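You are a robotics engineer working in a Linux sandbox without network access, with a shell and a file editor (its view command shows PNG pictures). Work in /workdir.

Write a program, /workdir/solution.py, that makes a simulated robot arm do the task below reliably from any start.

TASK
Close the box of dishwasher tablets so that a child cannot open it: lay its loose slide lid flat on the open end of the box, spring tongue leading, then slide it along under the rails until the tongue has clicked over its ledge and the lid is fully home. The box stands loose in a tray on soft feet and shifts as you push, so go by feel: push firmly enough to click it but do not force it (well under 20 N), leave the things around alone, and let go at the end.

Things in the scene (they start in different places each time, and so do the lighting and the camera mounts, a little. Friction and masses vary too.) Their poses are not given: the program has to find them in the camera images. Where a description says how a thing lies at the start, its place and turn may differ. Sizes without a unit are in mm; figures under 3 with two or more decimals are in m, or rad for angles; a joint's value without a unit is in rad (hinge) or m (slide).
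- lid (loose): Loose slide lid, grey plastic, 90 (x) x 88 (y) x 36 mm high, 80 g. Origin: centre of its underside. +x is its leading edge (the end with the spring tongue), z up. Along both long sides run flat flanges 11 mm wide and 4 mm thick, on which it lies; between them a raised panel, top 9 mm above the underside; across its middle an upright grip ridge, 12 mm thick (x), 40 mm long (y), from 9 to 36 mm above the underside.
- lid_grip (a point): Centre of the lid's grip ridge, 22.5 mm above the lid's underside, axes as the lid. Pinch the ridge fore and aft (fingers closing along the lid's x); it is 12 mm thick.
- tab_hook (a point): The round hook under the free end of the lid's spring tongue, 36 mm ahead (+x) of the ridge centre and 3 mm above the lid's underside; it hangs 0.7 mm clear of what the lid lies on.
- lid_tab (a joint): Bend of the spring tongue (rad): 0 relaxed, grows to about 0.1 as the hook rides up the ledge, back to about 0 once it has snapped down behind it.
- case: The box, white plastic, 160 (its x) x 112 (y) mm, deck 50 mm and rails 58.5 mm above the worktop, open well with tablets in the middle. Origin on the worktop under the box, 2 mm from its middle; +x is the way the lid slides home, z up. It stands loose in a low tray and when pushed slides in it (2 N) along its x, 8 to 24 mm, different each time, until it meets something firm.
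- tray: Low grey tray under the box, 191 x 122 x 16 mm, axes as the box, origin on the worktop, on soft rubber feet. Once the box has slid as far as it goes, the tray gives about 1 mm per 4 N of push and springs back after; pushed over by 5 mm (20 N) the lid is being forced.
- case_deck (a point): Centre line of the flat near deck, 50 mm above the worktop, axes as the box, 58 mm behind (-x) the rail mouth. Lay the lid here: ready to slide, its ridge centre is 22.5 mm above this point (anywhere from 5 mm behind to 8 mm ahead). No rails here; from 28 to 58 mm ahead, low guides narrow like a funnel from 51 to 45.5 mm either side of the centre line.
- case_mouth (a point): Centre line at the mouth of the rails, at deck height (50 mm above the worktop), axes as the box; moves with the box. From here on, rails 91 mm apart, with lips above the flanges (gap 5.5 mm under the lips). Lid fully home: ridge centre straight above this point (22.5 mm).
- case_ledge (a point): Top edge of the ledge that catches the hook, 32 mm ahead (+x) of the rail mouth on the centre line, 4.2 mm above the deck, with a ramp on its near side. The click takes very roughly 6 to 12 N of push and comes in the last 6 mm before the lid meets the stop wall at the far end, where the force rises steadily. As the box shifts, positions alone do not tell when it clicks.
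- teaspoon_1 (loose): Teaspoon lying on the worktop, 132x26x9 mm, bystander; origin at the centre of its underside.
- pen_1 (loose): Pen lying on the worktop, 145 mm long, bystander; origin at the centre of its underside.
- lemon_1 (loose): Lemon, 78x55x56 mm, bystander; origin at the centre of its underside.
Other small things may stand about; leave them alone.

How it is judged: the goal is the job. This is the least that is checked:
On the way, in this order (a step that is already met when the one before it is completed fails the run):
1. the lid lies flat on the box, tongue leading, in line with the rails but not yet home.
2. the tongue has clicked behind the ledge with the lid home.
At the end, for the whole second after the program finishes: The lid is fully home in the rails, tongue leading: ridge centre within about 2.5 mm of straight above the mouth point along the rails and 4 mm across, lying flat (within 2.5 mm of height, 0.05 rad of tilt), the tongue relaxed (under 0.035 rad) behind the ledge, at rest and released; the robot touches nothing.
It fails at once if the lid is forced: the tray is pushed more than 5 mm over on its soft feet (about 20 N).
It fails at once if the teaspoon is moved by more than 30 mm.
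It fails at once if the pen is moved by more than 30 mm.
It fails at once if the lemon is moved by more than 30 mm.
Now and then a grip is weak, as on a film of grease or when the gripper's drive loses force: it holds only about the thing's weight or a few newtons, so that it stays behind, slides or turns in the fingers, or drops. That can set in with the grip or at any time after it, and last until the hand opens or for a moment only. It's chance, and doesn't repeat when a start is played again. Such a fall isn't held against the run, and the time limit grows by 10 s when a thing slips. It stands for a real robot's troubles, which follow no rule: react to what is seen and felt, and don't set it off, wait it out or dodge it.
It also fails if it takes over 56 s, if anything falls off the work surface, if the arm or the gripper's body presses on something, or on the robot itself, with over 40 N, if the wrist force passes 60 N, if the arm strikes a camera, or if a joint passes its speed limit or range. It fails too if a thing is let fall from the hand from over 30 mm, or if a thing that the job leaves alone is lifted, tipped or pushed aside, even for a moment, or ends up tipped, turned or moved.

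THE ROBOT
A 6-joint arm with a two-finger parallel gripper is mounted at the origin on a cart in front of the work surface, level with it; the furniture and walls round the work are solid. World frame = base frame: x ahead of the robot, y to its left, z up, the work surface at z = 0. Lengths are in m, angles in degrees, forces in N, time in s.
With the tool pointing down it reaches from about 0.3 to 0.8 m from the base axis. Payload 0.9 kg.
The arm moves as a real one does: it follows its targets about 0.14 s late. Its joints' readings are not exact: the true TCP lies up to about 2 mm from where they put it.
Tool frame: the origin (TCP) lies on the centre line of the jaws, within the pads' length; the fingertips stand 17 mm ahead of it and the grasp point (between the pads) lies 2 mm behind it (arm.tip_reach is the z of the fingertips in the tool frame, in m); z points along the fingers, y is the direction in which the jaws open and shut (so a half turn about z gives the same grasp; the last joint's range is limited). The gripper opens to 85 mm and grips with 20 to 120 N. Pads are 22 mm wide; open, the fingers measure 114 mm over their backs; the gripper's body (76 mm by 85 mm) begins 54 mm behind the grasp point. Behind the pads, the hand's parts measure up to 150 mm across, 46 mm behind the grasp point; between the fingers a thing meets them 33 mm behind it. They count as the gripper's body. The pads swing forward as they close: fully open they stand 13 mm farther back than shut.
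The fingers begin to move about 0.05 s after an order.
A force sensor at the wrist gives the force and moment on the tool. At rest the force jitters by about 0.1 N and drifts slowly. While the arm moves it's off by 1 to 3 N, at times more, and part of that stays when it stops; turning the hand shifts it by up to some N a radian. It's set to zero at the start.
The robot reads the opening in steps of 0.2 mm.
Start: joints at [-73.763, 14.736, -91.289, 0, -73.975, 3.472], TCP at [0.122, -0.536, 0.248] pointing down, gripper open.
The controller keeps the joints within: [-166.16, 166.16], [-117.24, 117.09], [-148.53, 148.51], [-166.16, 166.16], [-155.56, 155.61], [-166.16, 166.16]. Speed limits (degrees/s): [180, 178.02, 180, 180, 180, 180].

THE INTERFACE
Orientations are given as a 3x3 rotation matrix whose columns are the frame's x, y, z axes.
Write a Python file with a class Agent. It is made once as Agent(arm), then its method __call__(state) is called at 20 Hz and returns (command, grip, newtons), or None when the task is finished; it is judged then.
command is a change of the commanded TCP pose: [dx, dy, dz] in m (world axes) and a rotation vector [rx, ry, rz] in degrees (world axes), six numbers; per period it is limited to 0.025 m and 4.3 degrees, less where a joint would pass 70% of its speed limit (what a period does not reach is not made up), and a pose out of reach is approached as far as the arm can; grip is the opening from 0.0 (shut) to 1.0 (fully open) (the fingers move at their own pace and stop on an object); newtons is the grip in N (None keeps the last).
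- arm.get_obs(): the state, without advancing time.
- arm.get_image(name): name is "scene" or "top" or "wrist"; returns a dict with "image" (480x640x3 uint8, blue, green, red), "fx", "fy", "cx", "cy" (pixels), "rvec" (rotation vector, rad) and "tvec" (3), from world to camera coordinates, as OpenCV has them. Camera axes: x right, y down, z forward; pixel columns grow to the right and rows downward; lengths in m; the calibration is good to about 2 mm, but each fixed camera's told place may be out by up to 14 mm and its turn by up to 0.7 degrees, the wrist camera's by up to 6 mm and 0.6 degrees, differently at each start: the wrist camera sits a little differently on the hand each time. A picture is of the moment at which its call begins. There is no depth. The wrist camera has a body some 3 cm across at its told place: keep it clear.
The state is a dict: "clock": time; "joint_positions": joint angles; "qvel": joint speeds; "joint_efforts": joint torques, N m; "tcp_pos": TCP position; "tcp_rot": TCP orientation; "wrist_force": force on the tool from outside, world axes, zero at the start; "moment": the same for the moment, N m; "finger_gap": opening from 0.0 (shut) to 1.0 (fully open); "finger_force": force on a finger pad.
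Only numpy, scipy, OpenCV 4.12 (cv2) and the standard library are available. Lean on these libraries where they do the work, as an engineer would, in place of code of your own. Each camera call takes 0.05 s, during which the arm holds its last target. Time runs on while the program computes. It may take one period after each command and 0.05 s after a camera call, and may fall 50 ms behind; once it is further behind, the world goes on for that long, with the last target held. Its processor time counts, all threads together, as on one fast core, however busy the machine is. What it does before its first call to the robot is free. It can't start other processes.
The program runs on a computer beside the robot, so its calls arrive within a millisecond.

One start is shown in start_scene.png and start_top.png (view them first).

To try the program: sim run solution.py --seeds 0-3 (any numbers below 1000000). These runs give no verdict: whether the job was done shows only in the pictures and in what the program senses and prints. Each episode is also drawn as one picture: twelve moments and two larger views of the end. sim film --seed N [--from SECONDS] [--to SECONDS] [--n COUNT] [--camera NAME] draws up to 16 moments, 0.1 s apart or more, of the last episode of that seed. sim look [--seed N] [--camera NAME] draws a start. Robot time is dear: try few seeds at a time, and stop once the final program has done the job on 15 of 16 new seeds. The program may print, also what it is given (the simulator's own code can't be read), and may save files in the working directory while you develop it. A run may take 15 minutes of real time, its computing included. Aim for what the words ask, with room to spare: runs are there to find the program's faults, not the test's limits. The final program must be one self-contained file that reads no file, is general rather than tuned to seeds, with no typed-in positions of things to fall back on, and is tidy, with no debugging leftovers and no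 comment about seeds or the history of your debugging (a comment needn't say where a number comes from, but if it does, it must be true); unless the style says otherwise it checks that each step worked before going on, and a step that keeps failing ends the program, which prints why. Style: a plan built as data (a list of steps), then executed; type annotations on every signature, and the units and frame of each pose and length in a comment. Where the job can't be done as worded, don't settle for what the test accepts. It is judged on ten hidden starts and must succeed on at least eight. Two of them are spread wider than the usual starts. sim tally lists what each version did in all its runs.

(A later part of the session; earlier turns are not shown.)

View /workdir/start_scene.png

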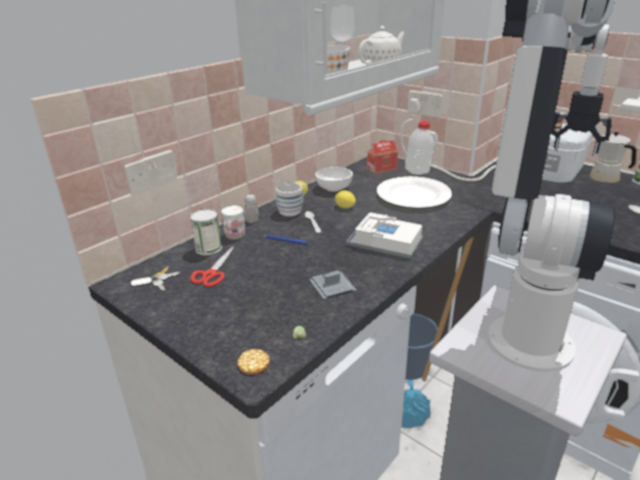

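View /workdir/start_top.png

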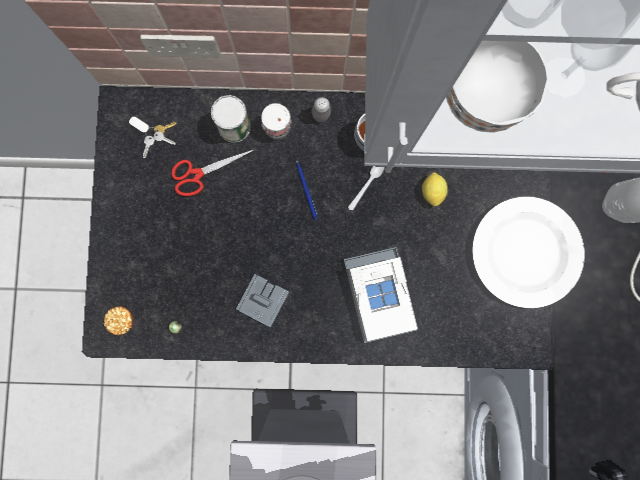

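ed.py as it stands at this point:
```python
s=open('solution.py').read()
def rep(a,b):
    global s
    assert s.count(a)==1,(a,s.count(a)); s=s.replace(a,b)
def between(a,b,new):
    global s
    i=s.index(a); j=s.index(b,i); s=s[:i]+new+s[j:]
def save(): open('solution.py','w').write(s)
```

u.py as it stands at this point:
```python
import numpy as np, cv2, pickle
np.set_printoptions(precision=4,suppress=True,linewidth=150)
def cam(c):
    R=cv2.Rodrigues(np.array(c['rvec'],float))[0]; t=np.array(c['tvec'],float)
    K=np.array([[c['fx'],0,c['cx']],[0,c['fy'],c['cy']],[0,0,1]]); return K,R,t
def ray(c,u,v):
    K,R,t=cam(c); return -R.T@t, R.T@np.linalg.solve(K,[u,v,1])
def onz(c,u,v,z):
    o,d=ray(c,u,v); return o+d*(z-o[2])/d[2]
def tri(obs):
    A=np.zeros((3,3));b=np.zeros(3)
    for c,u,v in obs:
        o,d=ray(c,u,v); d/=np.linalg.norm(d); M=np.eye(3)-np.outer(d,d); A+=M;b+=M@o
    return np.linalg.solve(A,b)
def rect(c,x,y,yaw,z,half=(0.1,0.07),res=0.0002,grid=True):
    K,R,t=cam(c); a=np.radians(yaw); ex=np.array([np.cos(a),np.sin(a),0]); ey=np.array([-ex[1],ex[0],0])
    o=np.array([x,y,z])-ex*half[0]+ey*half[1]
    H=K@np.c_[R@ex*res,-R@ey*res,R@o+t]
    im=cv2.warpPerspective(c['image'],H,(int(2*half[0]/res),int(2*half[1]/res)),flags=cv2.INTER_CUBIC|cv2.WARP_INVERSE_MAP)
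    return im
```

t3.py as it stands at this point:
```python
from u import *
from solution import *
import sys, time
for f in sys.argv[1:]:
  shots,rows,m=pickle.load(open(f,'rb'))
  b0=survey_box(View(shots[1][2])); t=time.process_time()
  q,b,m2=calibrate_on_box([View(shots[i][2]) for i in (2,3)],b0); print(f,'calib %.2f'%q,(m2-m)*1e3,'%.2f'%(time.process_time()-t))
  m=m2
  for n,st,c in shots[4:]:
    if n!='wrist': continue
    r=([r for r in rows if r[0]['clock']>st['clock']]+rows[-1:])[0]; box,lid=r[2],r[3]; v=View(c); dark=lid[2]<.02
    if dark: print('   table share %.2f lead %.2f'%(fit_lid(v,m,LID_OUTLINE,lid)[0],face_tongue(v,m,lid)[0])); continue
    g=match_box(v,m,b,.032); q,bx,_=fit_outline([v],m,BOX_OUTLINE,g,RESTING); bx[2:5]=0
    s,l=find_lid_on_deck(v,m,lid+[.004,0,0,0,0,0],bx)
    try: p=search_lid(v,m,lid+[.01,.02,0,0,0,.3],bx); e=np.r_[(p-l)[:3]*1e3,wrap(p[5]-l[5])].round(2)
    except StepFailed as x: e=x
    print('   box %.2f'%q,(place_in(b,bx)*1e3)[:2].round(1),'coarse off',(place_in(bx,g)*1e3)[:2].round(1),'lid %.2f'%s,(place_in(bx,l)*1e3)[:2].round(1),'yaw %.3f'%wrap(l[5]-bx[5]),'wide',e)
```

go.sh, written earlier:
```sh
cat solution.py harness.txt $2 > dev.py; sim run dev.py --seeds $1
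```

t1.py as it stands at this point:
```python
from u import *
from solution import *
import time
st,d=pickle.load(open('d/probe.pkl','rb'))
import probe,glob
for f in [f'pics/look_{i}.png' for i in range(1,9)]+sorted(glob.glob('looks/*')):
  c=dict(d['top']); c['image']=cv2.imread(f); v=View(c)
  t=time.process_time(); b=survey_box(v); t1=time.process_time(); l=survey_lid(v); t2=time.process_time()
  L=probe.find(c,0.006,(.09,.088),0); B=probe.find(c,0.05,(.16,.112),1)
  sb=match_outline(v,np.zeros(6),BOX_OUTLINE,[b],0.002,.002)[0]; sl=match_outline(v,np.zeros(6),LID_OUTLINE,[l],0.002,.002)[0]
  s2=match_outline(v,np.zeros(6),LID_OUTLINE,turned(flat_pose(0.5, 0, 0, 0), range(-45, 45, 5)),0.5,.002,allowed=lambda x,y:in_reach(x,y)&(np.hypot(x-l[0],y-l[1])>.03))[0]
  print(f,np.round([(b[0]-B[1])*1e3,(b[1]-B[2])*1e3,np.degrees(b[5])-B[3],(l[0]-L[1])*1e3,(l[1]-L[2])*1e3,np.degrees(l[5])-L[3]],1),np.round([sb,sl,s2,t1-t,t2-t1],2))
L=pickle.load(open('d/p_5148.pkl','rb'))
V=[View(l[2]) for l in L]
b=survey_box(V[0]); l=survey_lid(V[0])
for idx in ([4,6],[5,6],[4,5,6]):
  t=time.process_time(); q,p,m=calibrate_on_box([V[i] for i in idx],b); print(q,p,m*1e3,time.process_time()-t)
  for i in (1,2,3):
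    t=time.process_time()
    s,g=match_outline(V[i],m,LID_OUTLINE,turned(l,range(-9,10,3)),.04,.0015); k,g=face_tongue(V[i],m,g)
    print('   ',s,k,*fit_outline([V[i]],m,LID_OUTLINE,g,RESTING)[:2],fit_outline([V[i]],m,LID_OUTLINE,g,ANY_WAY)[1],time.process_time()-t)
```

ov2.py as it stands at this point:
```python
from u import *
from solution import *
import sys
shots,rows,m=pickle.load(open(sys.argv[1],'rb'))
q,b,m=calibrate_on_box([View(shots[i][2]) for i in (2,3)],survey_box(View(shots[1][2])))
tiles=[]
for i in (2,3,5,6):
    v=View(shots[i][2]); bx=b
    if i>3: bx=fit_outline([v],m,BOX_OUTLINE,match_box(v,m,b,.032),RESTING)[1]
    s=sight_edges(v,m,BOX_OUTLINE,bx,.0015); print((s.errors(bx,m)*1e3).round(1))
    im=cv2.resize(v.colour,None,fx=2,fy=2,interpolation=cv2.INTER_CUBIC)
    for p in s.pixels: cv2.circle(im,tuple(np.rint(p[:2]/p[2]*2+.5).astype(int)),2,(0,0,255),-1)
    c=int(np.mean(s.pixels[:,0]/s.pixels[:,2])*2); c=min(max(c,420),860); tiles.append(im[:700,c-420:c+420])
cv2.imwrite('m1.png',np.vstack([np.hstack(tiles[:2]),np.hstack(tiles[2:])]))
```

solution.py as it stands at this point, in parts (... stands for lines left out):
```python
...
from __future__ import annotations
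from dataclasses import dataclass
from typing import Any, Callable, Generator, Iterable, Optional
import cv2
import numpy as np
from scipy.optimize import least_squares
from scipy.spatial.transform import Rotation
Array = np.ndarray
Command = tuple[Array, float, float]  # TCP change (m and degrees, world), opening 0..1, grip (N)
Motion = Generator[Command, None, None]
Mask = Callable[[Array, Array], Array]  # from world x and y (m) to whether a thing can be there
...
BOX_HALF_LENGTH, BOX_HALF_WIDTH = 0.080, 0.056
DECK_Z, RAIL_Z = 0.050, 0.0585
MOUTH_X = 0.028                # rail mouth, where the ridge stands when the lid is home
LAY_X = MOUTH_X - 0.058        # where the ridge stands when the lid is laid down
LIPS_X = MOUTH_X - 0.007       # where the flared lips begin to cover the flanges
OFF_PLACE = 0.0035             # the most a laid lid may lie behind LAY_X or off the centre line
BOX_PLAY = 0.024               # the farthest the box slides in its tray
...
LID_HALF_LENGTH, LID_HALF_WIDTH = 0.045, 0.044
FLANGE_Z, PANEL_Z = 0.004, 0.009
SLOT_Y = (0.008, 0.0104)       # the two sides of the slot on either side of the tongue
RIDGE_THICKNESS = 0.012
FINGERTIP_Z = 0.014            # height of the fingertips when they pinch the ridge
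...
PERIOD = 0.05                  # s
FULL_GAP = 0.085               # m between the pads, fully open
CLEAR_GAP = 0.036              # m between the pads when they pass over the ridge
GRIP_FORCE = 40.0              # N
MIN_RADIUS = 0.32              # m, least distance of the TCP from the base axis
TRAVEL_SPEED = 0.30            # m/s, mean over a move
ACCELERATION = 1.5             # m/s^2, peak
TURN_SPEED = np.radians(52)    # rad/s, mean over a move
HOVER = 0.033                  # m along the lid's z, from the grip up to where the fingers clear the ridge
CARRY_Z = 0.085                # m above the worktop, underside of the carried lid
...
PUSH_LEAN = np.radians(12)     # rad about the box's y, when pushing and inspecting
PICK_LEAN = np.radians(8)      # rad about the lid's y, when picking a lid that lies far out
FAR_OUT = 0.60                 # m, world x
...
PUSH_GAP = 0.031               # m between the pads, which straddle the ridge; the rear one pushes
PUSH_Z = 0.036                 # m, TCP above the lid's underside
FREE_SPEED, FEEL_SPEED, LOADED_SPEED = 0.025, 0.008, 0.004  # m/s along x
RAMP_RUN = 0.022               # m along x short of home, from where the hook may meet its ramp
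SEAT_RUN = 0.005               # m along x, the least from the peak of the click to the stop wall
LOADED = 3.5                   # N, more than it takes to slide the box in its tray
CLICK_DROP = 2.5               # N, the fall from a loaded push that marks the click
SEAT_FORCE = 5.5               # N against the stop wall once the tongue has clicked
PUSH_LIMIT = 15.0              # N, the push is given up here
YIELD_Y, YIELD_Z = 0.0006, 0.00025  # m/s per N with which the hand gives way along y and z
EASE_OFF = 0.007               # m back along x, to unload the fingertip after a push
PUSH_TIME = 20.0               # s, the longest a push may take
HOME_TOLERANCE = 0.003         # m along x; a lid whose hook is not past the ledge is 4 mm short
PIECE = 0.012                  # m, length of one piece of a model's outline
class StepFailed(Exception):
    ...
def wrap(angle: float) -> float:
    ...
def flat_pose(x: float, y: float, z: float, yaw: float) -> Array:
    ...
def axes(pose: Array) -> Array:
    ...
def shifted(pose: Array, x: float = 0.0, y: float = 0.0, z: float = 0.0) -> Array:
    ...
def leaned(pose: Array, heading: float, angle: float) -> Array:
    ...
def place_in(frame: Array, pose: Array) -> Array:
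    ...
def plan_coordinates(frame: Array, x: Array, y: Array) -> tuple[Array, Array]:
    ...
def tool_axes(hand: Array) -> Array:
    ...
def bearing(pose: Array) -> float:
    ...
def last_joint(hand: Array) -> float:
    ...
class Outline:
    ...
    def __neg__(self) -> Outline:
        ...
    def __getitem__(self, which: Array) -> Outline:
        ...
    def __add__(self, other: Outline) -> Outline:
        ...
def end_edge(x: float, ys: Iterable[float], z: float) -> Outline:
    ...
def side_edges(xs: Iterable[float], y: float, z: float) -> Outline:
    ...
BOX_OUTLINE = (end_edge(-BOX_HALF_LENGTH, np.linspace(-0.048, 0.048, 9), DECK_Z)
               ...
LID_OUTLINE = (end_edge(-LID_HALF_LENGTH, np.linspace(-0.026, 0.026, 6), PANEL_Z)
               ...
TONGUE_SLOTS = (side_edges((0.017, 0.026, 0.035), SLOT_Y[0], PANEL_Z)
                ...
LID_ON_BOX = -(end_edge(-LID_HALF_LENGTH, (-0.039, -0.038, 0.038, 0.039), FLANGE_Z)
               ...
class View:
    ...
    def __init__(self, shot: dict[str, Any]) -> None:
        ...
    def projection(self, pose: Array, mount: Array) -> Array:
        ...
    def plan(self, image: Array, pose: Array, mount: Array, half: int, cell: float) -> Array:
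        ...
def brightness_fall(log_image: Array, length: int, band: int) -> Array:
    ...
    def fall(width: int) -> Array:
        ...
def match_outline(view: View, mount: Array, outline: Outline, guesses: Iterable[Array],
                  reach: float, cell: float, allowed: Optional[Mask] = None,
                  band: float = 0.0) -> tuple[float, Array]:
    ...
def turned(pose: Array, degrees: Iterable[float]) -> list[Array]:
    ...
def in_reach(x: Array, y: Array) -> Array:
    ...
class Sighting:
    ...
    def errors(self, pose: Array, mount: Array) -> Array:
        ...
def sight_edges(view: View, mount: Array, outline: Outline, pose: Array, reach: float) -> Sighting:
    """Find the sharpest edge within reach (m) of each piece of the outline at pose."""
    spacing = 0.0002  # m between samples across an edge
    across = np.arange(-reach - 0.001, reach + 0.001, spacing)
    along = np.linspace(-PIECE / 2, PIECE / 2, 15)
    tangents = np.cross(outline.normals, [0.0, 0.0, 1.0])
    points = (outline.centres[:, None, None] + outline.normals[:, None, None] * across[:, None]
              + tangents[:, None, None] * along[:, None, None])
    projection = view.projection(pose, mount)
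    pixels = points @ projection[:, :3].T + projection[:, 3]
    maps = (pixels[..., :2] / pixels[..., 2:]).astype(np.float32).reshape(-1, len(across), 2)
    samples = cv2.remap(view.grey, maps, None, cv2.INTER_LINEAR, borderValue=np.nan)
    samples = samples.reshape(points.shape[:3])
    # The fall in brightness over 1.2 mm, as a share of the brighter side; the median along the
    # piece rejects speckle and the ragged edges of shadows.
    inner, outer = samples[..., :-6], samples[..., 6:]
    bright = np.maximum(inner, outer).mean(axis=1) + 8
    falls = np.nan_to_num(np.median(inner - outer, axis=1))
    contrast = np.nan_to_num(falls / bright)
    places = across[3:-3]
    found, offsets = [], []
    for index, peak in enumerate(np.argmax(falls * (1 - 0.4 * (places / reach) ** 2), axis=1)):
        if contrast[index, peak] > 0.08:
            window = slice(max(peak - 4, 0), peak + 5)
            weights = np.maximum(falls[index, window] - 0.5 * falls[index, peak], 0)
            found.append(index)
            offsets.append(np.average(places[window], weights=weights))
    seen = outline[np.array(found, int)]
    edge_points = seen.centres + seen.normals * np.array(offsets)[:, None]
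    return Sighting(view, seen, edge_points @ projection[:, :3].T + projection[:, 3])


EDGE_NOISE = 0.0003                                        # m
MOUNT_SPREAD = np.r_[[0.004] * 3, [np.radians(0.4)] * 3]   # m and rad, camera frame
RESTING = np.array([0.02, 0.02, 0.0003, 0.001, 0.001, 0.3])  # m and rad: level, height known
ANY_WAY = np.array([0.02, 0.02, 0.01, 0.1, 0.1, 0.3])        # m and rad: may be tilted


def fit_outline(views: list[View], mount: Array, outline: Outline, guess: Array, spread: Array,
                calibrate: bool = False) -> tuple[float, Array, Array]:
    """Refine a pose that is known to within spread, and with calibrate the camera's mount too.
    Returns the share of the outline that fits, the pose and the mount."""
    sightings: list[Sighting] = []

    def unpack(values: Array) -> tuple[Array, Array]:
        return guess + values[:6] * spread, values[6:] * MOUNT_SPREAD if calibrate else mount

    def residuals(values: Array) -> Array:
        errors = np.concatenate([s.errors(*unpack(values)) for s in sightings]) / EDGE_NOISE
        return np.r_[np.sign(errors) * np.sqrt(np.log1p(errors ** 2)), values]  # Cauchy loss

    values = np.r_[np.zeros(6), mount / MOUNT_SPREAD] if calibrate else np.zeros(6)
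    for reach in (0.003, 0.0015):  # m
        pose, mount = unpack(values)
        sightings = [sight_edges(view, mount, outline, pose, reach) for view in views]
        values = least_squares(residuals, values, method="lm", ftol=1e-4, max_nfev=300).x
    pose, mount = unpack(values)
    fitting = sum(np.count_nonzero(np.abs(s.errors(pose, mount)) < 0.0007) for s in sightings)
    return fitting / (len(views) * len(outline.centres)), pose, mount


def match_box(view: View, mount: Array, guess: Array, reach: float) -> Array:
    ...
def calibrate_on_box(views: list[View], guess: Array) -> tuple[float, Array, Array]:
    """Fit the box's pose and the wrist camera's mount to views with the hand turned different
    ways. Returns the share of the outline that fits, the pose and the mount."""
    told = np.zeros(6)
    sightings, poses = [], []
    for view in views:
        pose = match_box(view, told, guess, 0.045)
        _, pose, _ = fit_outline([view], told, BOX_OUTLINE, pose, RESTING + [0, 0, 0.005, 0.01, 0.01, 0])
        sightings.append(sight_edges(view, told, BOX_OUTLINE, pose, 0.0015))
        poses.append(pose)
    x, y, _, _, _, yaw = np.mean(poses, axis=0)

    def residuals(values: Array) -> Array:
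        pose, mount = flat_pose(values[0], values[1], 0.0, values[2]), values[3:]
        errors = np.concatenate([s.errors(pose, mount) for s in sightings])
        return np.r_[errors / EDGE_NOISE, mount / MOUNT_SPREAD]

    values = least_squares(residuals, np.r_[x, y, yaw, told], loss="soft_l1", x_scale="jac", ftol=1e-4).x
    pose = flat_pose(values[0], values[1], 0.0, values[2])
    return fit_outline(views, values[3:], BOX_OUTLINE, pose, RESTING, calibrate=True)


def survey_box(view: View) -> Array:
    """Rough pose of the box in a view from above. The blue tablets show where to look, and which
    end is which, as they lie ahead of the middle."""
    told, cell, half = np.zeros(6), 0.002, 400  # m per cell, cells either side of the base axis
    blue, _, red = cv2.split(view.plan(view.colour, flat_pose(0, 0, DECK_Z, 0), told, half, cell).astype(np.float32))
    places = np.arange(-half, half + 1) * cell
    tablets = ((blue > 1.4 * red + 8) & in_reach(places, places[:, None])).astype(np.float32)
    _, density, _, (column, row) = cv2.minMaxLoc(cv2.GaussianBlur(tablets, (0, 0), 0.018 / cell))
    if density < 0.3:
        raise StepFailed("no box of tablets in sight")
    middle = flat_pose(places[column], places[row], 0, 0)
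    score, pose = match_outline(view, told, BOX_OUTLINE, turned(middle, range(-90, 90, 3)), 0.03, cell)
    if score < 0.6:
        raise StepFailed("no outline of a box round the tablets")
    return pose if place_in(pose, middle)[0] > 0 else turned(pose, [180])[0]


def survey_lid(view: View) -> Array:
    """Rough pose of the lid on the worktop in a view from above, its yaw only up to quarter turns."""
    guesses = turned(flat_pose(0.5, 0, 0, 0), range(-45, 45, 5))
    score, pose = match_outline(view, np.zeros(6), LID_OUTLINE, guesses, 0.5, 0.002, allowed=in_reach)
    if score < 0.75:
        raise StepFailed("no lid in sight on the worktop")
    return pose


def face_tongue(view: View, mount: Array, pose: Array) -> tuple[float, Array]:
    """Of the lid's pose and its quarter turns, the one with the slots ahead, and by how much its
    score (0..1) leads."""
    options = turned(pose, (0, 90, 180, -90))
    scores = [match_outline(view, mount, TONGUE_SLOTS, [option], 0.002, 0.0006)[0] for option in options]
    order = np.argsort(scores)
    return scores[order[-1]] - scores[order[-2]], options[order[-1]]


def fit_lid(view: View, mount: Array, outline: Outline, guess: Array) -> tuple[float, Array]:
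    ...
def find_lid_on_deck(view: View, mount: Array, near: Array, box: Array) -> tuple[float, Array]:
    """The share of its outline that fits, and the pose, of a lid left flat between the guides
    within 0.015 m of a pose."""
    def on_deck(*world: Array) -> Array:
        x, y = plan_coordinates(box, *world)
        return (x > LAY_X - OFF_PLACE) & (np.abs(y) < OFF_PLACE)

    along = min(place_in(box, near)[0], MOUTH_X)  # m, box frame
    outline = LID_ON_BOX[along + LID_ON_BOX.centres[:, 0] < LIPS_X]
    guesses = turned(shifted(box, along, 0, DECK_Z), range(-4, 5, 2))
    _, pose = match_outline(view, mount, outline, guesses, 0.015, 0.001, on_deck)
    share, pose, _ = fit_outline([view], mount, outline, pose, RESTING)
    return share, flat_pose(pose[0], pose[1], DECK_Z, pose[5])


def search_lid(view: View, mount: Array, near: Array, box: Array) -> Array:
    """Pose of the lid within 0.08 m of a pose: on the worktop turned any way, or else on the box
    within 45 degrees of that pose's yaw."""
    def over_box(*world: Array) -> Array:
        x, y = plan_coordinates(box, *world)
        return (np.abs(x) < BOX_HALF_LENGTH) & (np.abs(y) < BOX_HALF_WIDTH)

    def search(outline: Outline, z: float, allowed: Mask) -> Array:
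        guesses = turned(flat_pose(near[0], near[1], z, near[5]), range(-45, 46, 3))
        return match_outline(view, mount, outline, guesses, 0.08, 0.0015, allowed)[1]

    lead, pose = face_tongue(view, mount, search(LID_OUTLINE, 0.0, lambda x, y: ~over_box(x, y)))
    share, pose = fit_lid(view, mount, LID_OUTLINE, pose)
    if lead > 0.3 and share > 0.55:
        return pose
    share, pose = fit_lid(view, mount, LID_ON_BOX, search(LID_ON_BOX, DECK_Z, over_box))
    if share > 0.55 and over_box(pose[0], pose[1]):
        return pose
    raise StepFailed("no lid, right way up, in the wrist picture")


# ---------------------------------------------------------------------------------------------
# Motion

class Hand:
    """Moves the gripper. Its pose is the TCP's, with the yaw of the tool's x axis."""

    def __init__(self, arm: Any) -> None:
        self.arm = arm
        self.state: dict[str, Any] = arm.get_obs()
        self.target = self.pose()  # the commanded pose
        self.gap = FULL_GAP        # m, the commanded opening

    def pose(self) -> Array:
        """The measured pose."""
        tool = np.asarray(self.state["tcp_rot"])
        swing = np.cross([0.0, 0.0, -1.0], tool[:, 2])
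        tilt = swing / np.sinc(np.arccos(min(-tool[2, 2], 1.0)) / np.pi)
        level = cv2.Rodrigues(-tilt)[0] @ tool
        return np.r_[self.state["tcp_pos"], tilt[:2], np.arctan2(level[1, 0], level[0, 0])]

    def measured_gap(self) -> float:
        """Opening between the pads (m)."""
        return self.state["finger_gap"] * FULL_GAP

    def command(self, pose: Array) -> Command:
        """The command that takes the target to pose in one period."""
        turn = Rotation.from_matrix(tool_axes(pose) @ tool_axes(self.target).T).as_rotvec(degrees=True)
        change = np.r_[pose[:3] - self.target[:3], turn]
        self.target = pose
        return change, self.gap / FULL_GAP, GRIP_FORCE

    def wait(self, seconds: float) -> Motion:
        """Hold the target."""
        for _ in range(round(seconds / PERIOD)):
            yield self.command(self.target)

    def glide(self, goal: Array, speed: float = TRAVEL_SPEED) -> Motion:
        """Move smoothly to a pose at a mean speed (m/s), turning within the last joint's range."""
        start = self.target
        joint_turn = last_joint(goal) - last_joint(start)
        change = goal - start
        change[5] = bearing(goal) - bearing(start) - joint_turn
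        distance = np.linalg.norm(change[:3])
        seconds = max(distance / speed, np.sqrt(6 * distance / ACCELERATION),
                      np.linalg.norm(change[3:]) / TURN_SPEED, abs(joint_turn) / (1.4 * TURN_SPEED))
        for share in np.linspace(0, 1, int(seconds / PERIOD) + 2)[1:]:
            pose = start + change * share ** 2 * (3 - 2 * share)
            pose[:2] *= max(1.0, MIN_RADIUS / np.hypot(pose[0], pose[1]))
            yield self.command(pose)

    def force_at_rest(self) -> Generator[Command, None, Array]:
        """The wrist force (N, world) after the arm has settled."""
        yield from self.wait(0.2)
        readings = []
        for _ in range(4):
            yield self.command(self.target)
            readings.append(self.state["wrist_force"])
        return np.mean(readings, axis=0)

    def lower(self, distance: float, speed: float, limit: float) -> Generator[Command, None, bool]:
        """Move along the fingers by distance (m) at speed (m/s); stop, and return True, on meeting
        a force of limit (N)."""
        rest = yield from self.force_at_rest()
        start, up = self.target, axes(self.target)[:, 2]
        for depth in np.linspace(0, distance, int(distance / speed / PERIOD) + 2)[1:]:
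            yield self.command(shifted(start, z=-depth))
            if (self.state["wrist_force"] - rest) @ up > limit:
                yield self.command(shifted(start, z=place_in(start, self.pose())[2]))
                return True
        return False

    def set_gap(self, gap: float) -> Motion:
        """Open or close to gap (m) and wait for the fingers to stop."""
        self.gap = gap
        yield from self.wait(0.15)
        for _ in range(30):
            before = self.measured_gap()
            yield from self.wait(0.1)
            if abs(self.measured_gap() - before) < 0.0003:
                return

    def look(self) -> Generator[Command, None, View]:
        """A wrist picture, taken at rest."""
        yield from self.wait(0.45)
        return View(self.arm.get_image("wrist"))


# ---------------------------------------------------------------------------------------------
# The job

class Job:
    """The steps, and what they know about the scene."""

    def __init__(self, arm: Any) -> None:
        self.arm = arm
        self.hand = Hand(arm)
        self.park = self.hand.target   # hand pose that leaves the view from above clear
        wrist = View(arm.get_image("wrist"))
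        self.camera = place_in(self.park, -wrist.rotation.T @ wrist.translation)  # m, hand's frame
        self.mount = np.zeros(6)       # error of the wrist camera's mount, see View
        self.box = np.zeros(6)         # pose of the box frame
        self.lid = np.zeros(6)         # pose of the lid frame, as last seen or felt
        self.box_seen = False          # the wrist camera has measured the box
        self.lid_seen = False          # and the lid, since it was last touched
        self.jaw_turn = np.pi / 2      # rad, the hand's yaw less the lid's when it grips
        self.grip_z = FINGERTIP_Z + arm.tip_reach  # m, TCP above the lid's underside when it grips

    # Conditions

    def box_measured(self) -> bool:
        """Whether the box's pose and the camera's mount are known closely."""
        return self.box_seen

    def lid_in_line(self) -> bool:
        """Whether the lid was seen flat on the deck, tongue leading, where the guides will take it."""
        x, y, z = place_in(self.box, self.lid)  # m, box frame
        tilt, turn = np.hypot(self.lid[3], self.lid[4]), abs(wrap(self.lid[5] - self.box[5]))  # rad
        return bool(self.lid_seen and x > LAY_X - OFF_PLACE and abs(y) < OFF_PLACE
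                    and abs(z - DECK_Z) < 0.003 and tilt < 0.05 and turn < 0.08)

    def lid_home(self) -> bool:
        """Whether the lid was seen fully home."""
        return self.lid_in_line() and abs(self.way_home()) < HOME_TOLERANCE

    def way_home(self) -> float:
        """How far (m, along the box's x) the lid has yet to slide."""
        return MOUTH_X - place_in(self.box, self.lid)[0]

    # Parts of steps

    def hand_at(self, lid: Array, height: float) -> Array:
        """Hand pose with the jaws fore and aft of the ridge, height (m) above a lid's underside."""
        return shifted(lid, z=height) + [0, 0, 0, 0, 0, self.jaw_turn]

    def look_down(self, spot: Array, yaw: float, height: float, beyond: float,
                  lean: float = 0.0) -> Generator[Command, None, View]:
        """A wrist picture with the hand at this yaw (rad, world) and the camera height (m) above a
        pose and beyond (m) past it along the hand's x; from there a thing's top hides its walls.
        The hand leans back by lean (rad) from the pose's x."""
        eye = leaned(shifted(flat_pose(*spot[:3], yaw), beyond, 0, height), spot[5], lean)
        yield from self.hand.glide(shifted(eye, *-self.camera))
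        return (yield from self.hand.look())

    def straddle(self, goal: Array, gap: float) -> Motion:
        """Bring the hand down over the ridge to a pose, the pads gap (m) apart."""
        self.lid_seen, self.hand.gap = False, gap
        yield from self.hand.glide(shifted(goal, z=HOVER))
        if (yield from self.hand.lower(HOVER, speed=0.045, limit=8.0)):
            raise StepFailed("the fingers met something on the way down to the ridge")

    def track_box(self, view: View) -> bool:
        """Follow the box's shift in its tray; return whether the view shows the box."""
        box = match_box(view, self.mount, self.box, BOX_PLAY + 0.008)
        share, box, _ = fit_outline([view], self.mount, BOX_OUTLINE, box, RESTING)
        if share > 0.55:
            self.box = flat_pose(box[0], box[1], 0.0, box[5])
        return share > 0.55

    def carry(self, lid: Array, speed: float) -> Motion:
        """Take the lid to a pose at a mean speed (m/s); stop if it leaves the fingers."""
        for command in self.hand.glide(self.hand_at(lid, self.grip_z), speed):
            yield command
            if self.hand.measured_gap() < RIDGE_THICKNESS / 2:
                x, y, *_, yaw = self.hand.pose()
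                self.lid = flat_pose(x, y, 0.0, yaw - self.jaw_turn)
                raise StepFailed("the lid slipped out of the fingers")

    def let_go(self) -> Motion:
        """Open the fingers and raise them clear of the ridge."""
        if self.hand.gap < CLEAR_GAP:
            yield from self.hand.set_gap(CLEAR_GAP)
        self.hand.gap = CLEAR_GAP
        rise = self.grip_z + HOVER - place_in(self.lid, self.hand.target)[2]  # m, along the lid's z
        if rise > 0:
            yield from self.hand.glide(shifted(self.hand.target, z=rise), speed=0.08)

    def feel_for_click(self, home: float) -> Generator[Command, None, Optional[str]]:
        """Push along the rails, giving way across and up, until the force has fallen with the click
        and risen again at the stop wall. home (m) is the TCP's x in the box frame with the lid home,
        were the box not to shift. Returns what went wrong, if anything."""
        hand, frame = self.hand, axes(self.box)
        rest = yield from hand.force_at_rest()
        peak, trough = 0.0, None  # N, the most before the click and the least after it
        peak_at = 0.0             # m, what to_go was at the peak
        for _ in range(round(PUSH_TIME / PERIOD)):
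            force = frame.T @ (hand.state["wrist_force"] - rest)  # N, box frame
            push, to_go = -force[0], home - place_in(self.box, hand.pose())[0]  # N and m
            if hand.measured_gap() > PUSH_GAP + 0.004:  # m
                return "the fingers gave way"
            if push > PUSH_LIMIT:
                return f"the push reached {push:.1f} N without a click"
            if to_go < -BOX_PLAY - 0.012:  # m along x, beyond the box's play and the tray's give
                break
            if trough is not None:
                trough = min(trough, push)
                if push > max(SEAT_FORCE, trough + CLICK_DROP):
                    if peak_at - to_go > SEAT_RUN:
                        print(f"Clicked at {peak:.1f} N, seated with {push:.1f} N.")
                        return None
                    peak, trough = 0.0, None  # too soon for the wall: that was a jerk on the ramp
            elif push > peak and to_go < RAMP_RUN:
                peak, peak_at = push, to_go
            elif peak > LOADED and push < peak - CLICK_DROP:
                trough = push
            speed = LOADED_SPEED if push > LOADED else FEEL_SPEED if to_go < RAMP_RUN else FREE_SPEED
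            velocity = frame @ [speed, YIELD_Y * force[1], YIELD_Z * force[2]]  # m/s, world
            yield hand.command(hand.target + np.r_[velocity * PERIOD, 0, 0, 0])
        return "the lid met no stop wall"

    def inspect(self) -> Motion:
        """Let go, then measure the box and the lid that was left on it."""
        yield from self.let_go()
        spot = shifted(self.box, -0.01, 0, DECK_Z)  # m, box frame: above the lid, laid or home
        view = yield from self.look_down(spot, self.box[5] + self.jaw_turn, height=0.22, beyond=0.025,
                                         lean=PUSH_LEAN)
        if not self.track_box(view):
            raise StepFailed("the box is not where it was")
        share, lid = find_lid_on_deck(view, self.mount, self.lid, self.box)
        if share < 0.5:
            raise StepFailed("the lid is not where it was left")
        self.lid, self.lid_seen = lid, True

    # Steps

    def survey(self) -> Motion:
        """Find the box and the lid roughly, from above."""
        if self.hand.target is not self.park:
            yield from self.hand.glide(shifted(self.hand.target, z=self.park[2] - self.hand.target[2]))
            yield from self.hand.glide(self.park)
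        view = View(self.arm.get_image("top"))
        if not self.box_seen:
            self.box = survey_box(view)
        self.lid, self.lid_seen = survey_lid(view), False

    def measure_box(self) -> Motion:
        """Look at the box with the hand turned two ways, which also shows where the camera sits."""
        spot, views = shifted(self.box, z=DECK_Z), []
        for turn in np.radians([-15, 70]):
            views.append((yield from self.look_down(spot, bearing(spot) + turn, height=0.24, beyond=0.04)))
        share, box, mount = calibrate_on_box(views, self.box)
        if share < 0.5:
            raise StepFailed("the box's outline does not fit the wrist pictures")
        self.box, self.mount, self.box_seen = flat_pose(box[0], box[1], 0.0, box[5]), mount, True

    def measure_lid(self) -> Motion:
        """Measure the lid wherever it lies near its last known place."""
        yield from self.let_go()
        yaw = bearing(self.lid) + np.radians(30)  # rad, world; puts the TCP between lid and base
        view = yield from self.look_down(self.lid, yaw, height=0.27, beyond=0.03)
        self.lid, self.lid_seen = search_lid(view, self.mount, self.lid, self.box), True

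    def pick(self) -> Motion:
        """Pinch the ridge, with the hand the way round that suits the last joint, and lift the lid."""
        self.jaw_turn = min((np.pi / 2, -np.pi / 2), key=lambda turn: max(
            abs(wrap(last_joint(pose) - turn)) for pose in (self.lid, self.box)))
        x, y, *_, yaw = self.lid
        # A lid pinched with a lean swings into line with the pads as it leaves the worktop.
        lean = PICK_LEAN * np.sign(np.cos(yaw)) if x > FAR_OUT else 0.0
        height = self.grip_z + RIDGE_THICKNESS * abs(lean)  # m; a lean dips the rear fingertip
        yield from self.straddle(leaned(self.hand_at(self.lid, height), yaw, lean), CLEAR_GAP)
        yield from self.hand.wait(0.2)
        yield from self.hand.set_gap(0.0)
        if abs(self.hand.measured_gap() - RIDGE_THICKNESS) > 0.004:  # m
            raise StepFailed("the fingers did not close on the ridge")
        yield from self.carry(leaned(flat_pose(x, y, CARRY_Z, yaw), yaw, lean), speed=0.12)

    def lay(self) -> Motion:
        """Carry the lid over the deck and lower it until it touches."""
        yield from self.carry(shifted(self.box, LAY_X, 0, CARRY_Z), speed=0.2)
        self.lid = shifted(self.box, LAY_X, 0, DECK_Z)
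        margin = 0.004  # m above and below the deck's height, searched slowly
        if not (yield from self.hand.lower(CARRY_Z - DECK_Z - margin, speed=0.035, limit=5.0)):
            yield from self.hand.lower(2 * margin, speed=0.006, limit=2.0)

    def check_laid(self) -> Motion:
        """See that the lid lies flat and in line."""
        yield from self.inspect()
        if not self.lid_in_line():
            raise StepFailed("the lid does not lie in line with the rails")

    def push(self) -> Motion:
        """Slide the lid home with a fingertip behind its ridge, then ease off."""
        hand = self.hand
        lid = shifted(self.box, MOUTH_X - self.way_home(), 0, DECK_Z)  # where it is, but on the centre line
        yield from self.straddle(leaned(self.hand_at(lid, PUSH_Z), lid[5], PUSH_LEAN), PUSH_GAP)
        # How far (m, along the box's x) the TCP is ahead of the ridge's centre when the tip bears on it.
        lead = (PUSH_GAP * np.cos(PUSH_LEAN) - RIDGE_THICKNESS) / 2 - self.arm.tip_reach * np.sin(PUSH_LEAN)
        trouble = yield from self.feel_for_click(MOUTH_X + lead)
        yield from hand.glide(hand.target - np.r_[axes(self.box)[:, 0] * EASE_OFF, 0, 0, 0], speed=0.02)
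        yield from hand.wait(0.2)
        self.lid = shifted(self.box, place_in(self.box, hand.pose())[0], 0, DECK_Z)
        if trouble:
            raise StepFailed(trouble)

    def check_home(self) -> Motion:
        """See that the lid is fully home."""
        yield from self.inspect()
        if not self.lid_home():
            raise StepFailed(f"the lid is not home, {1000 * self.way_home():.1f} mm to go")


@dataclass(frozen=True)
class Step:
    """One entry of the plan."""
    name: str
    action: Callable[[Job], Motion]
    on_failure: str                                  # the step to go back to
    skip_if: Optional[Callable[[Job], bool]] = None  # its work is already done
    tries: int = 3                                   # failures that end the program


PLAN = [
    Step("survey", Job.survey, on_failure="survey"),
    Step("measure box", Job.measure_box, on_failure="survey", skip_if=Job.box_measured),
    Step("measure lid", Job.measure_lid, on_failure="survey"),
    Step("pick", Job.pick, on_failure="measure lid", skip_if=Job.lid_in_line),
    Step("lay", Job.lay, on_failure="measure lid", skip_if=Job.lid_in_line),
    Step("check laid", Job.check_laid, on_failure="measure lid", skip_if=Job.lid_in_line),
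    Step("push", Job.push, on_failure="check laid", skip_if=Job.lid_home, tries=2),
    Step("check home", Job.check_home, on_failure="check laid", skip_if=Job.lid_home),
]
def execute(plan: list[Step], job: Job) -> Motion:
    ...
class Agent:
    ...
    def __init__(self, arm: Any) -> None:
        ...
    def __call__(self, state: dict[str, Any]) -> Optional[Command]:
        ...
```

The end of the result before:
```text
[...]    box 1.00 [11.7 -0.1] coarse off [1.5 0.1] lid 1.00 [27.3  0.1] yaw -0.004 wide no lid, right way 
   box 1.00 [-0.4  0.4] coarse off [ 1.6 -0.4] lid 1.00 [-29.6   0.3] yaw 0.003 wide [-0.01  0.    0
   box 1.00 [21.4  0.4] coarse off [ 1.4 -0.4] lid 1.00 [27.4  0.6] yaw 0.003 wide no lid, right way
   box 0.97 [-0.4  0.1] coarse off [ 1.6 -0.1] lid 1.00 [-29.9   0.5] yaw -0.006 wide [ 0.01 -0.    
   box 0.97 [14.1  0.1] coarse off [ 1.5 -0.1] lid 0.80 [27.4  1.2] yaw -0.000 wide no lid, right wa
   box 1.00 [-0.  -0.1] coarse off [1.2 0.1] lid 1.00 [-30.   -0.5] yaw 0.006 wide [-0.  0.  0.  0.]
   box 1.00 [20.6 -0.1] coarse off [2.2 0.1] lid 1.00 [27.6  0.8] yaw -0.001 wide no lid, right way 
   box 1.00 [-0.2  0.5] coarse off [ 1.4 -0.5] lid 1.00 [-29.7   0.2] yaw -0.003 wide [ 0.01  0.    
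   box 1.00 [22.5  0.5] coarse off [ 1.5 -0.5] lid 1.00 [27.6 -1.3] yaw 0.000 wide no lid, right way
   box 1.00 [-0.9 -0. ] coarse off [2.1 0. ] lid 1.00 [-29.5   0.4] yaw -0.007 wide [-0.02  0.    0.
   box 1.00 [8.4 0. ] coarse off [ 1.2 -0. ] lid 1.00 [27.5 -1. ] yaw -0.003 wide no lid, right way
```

```bash
cd /workdir; python3 - <<'E'
from ed import *
rep("    # The fall in brightness over 1.2 mm, as a share of the brighter side; the median along the\n    # piece rejects","    # The fall in brightness over 1.2 mm, and its share of the brighter side; the median along the\n    # piece rejects")
rep("Returns the share of the outline that fits, the pose and the mount.\"\"\"\n    sightings: list","Returns the share of the outline that fits to 0.7 mm, the pose and the mount.\"\"\"\n    sightings: list")
rep('''        pose = match_box(view, told, guess, 0.045)
        _, pose, _ = fit_outline([view], told, BOX_OUTLINE, pose, RESTING + [0, 0, 0.005, 0.01, 0.01, 0])
        sightings.append(sight_edges(view, told, BOX_OUTLINE, pose, 0.0015))
''','''        pose = match_box(view, told, guess, reach=0.045)
        _, pose, _ = fit_outline([view], told, BOX_OUTLINE, pose, UNCALIBRATED)
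        sightings.append(sight_edges(view, told, BOX_OUTLINE, pose, reach=0.0015))
''')
between("EDGE_NOISE = ","def fit_outline",'''EDGE_NOISE = 0.0003                                        # m
MOUNT_SPREAD = np.r_[[0.004] * 3, [np.radians(0.4)] * 3]   # m and rad, camera frame
# How far (m and rad, world) a pose may be from its guess.
RESTING = np.array([0.02, 0.02, 0.0003, 0.001, 0.001, 0.3])     # level, at a known height
UNCALIBRATED = np.array([0.02, 0.02, 0.005, 0.01, 0.01, 0.3])   # the same, with the mount unknown
ANY_WAY = np.array([0.02, 0.02, 0.01, 0.1, 0.1, 0.3])           # may be tilted or raised


''')
rep("    blue, _, red = cv2.split(view.plan(view.colour, flat_pose(0, 0, DECK_Z, 0), told, half, cell).astype(np.float32))\n","    plan = view.plan(view.colour, flat_pose(0, 0, DECK_Z, 0), told, half, cell)\n    blue, _, red = cv2.split(plan.astype(np.float32))\n")
rep("    _, density, _, (column, row) = cv2.minMaxLoc(cv2.GaussianBlur(tablets, (0, 0), 0.018 / cell))\n","    patches = cv2.GaussianBlur(tablets, (0, 0), 0.018 / cell)  # 0.018 m merges the tablets into one\n    _, density, _, (column, row) = cv2.minMaxLoc(patches)\n")
rep("    score, pose = match_outline(view, told, BOX_OUTLINE, turned(middle, range(-90, 90, 3)), 0.03, cell)","    guesses = turned(middle, range(-90, 90, 3))\n    score, pose = match_outline(view, told, BOX_OUTLINE, guesses, reach=0.03, cell=cell)")
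rep("range(-45, 45, 5))\n    score, pose = match_outline(view, np.zeros(6), LID_OUTLINE, guesses, 0.5, 0.002, allowed=in_reach)","range(-45, 45, 5))  # m, world: the middle of the arm's reach\n    score, pose = match_outline(view, np.zeros(6), LID_OUTLINE, guesses, reach=0.5, cell=0.002, allowed=in_reach)")
rep("[option], 0.002, 0.0006)[0] for option in options]","[option], reach=0.002, cell=0.0006)[0]\n              for option in options]")
rep("guesses, 0.015, 0.001, on_deck)","guesses, reach=0.015, cell=0.001, allowed=on_deck)")
rep("guesses, 0.08, 0.0015, allowed)[1]","guesses, reach=0.08, cell=0.0015, allowed=allowed)[1]")
rep("self.box, BOX_PLAY + 0.008)","self.box, reach=BOX_PLAY + 0.008)")
save()
E
cat > t4.py <<'E'
from u import *
import solution as S, glob
st,d=pickle.load(open('d/probe.pkl','rb')); out=[]
pi=S.place_in; last=[]
S.place_in=lambda a,b:(last.append(pi(a,b)[0]),pi(a,b))[1]
for f in [f'pics/look_{i}.png' for i in range(1,9)]+sorted(glob.glob('looks/*')):
  c=dict(d['top']); c['image']=cv2.imread(f); v=S.View(c); b=S.survey_box(v); S.survey_lid(v); out.append(np.degrees(b[5]))
print(np.round(out)); print(np.round(np.array(last)*1e3))
E
python3 t4.py; awk 'length>115' solution.py; python3 -m pyflakes solution.py 2>&1 | head -3; sim run solution.py --seeds 2000-2007
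```

```text
[-21.  18. -15.   3. -15.  -9.  -6.  -9. -18.   3.  -6.  15. -15.   3.  -3.   9.  -6.  -9.  -3.   9. -18.   3.   6.  12.  15.  -6. -12. -12.   6.
   3.  -9. -15.   9. -12.  21.  18.  -3.  15.  -3. -15.  12.   3.  12.  18.  -6.   6.  18. -18.]
[ 8. 10. 10. 10. 10.  6.  8.  8.  8. 14. 10. 10. 10.  8. 10.  6. 12.  8.  8.  8. 10. 20. 12. 10.  8. 10.  6.  8. 20. 10.  8.  8.  8. 12.  8.  8. 10.
  8. 10.  8.  8.  8. 10. 10.  8. 10.  8. 10.]
seed 2000: ran (29.2 s, 0.3 s of it while the program computed)
  peaks (forces smoothed over 0.04 s; joint_speed as a share of its limit): {'wrist_N': 9.51, 'joint_speed': 0.45}
  printed:
    Clicked at 6.3 N, seated with 5.6 N.
    The box is closed: the lid is seen 0.8 mm from home.
seed 2001: ran (42.29 s, 0.54 s of it while the program computed)
  peaks (forces smoothed over 0.04 s; joint_speed as a share of its limit): {'wrist_N': 11.13, 'joint_speed': 0.44}
  printed:
    17.9 s: 'check laid' failed: the box is not where it was.
    29.4 s: 'check laid' failed: the box is not where it was.
    40.9 s: 'check laid' failed: the box is not where it was.
    Giving up: 'check laid' keeps failing.
seed 2002: ran (27.93 s, 0.33 s of it while the program computed)
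  peaks (forces smoothed over 0.04 s; joint_speed as a share of its limit): {'wrist_N': 9.72, 'joint_speed': 0.45}
  printed:
    Clicked at 5.7 N, seated with 5.8 N.
    The box is closed: the lid is seen 0.5 mm from home.
seed 2003: ran (30.06 s, 0.36 s of it while the program computed)
  peaks (forces smoothed over 0.04 s; joint_speed as a share of its limit): {'wrist_N': 9.91, 'joint_speed': 0.45}
  printed:
    Clicked at 6.5 N, seated with 6.1 N.
    The box is closed: the lid is seen 0.8 mm from home.
seed 2004: ran (31.12 s, 0.33 s of it while the program computed)
  peaks (forces smoothed over 0.04 s; joint_speed as a share of its limit): {'wrist_N': 10.2, 'joint_speed': 0.44}
  printed:
    Clicked at 7.8 N, seated with 5.8 N.
    The box is closed: the lid is seen 0.6 mm from home.
seed 2005: ran (31.52 s, 0.38 s of it while the program computed)
  peaks (forces smoothed over 0.04 s; joint_speed as a share of its limit): {'wrist_N': 11.65, 'joint_speed': 0.44}
  printed:
    Clicked at 7.7 N, seated with 5.9 N.
    The box is closed: the lid is seen 0.8 mm from home.
seed 2006: ran (29.41 s, 0.31 s of it while the program computed)
  peaks (forces smoothed over 0.04 s; joint_speed as a share of its limit): {'wrist_N': 6.86, 'joint_speed': 0.44}
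  printed:
    Clicked at 6.0 N, seated with 5.7 N.
    The box is closed: the lid is seen 0.8 mm from home.
seed 2007: ran (28.67 s, 0.42 s of it while the program computed)
  peaks (forces smoothed over 0.04 s; joint_speed as a share of its limit): {'wrist_N': 9.64, 'joint_speed': 0.45}
  printed:
    Clicked at 6.2 N, seated with 5.5 N.
    The box is closed: the lid is seen 0.6 mm from home.
seed 2000 drawn, picture: /workdir/pics/film_25_2000.png
seed 2001 drawn, picture: /workdir/pics/film_25_2001.png
seed 2002 drawn, picture: /workdir/pics/film_25_2002.png
seed 2003 drawn, picture: /workdir/pics/film_25_2003.png
seed 2004 drawn, picture: /workdir/pics/film_25_2004.png
seed 2005 drawn, picture: /workdir/pics/film_25_2005.png
seed 2006 drawn, picture: /workdir/pics/film_25_2006.png
seed 2007 drawn, picture: /workdir/pics/film_25_2007.png
8 run
```

View /workdir/pics/film_25_2001.png

```bash
cd /workdir; cat > stop.txt <<'E'
PLAN[5]=Step("check laid", Job.check_laid, on_failure="measure lid", tries=1)
E
sh go.sh 2001 stop.txt; f=$(ls -t d/r_* | head -1); cp $f d/s2001.pkl; python3 t3.py $f; sed -i 's/for i in (2,3,5,6)/for i in (2,3,5,-1)/; s/if i>3:/if i not in (2,3):/' ov2.py; python3 ov2.py $f
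```

View /workdir/m1.png

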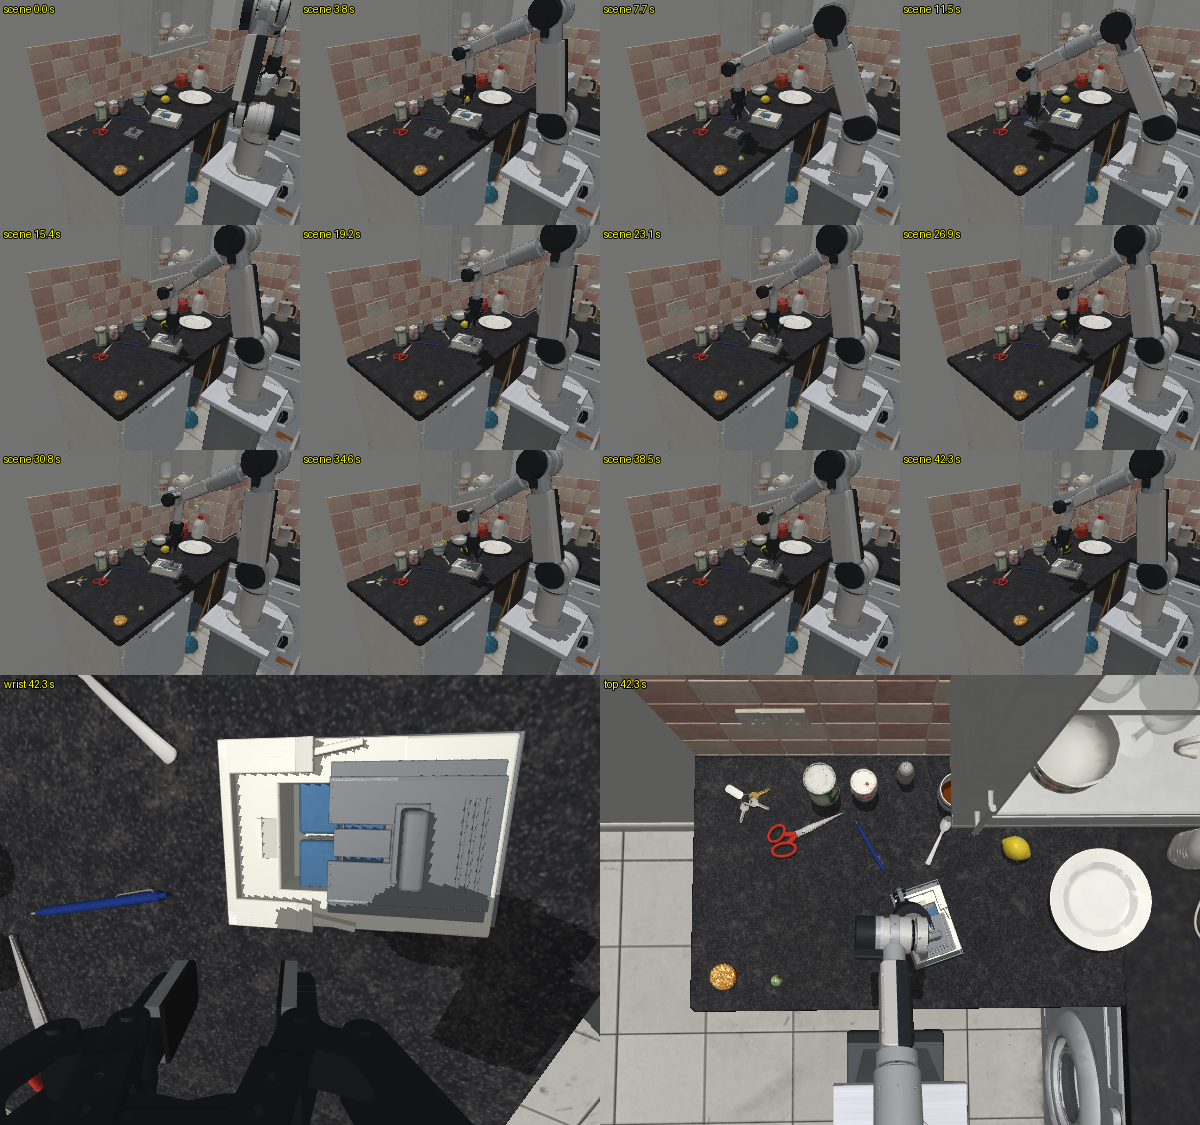

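```text
seed 2001: ran (19.28 s, 0.43 s of it while the program computed)
  peaks (forces smoothed over 0.04 s; joint_speed as a share of its limit): {'wrist_N': 5.92, 'joint_speed': 0.44}
  printed:
    17.9 s: 'check laid' failed: the box is not where it was.
    Giving up: 'check laid' keeps failing.
    d/r_31407.pkl mount [-0.0015  0.0035 -0.0041 -0.0003 -0.008  -0.0022] box [ 0.526 -0.069  0.     0.     0.     0.311]
seed 2001 drawn, picture: /workdir/pics/film_26_2001.png
1 run
d/r_31407.pkl calib 0.83 [0. 0. 0. 0. 0. 0.] 0.30
   table share 1.00 lead 0.86
   box 0.50 [2.1 2.7] coarse off [-0.9 -0.3] lid 0.59 [-30.1   1.6] yaw -0.007 wide [-0.55 -0.32 -3.29 -0.  ]
[-0.1 -0.1 -0.  -0.1  0.   0.1  0.   0.1  0.1  0.2 -0.1 -0.   0.1 -0.1  0.2 -0.3 -0.4 -1.7 -0.4 -1.8 -0.4 -1.8 -0.4 -1.8 -0.  -1.8 -0.1 -1.8  0.1
 -1.8  0.1 -1.9  0.1 -1.9  0. ]
[ 0.1  0.1  0.   0.1  0.1  0.1  0.1  0.  -0.1  0.1  0.2  0.3 -0.1  0.3 -0.2 -0.   0.   0.  -0.1  0.  -0.1  0.1 -0.1  0.1 -0.2  0.1  0.2  0.2  0.2
 -0.2  0.  -0.2  0.  -0.2  0.  -0.1 -0. ]
[-0.1 -0.1 -0.  -0.  -0.  -0.   0.   0.2  0.2  1.1 -1.8 -0.2 -1.8 -0.2 -1.8 -0.1 -1.8 -0.1 -1.7  0.  -1.7  0.  -1.8  0.  -1.8 -0.  -1.8 -0.  -1.8
 -0. ]
[-0.1 -0.1 -0.  -0.  -0.  -0.   0.   0.2  0.2  1.1 -1.8 -0.2 -1.8 -0.2 -1.8 -0.1 -1.8 -0.1 -1.7  0.  -1.7  0.  -1.8  0.  -1.8 -0.  -1.8 -0.  -1.8
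 -0. ]
```

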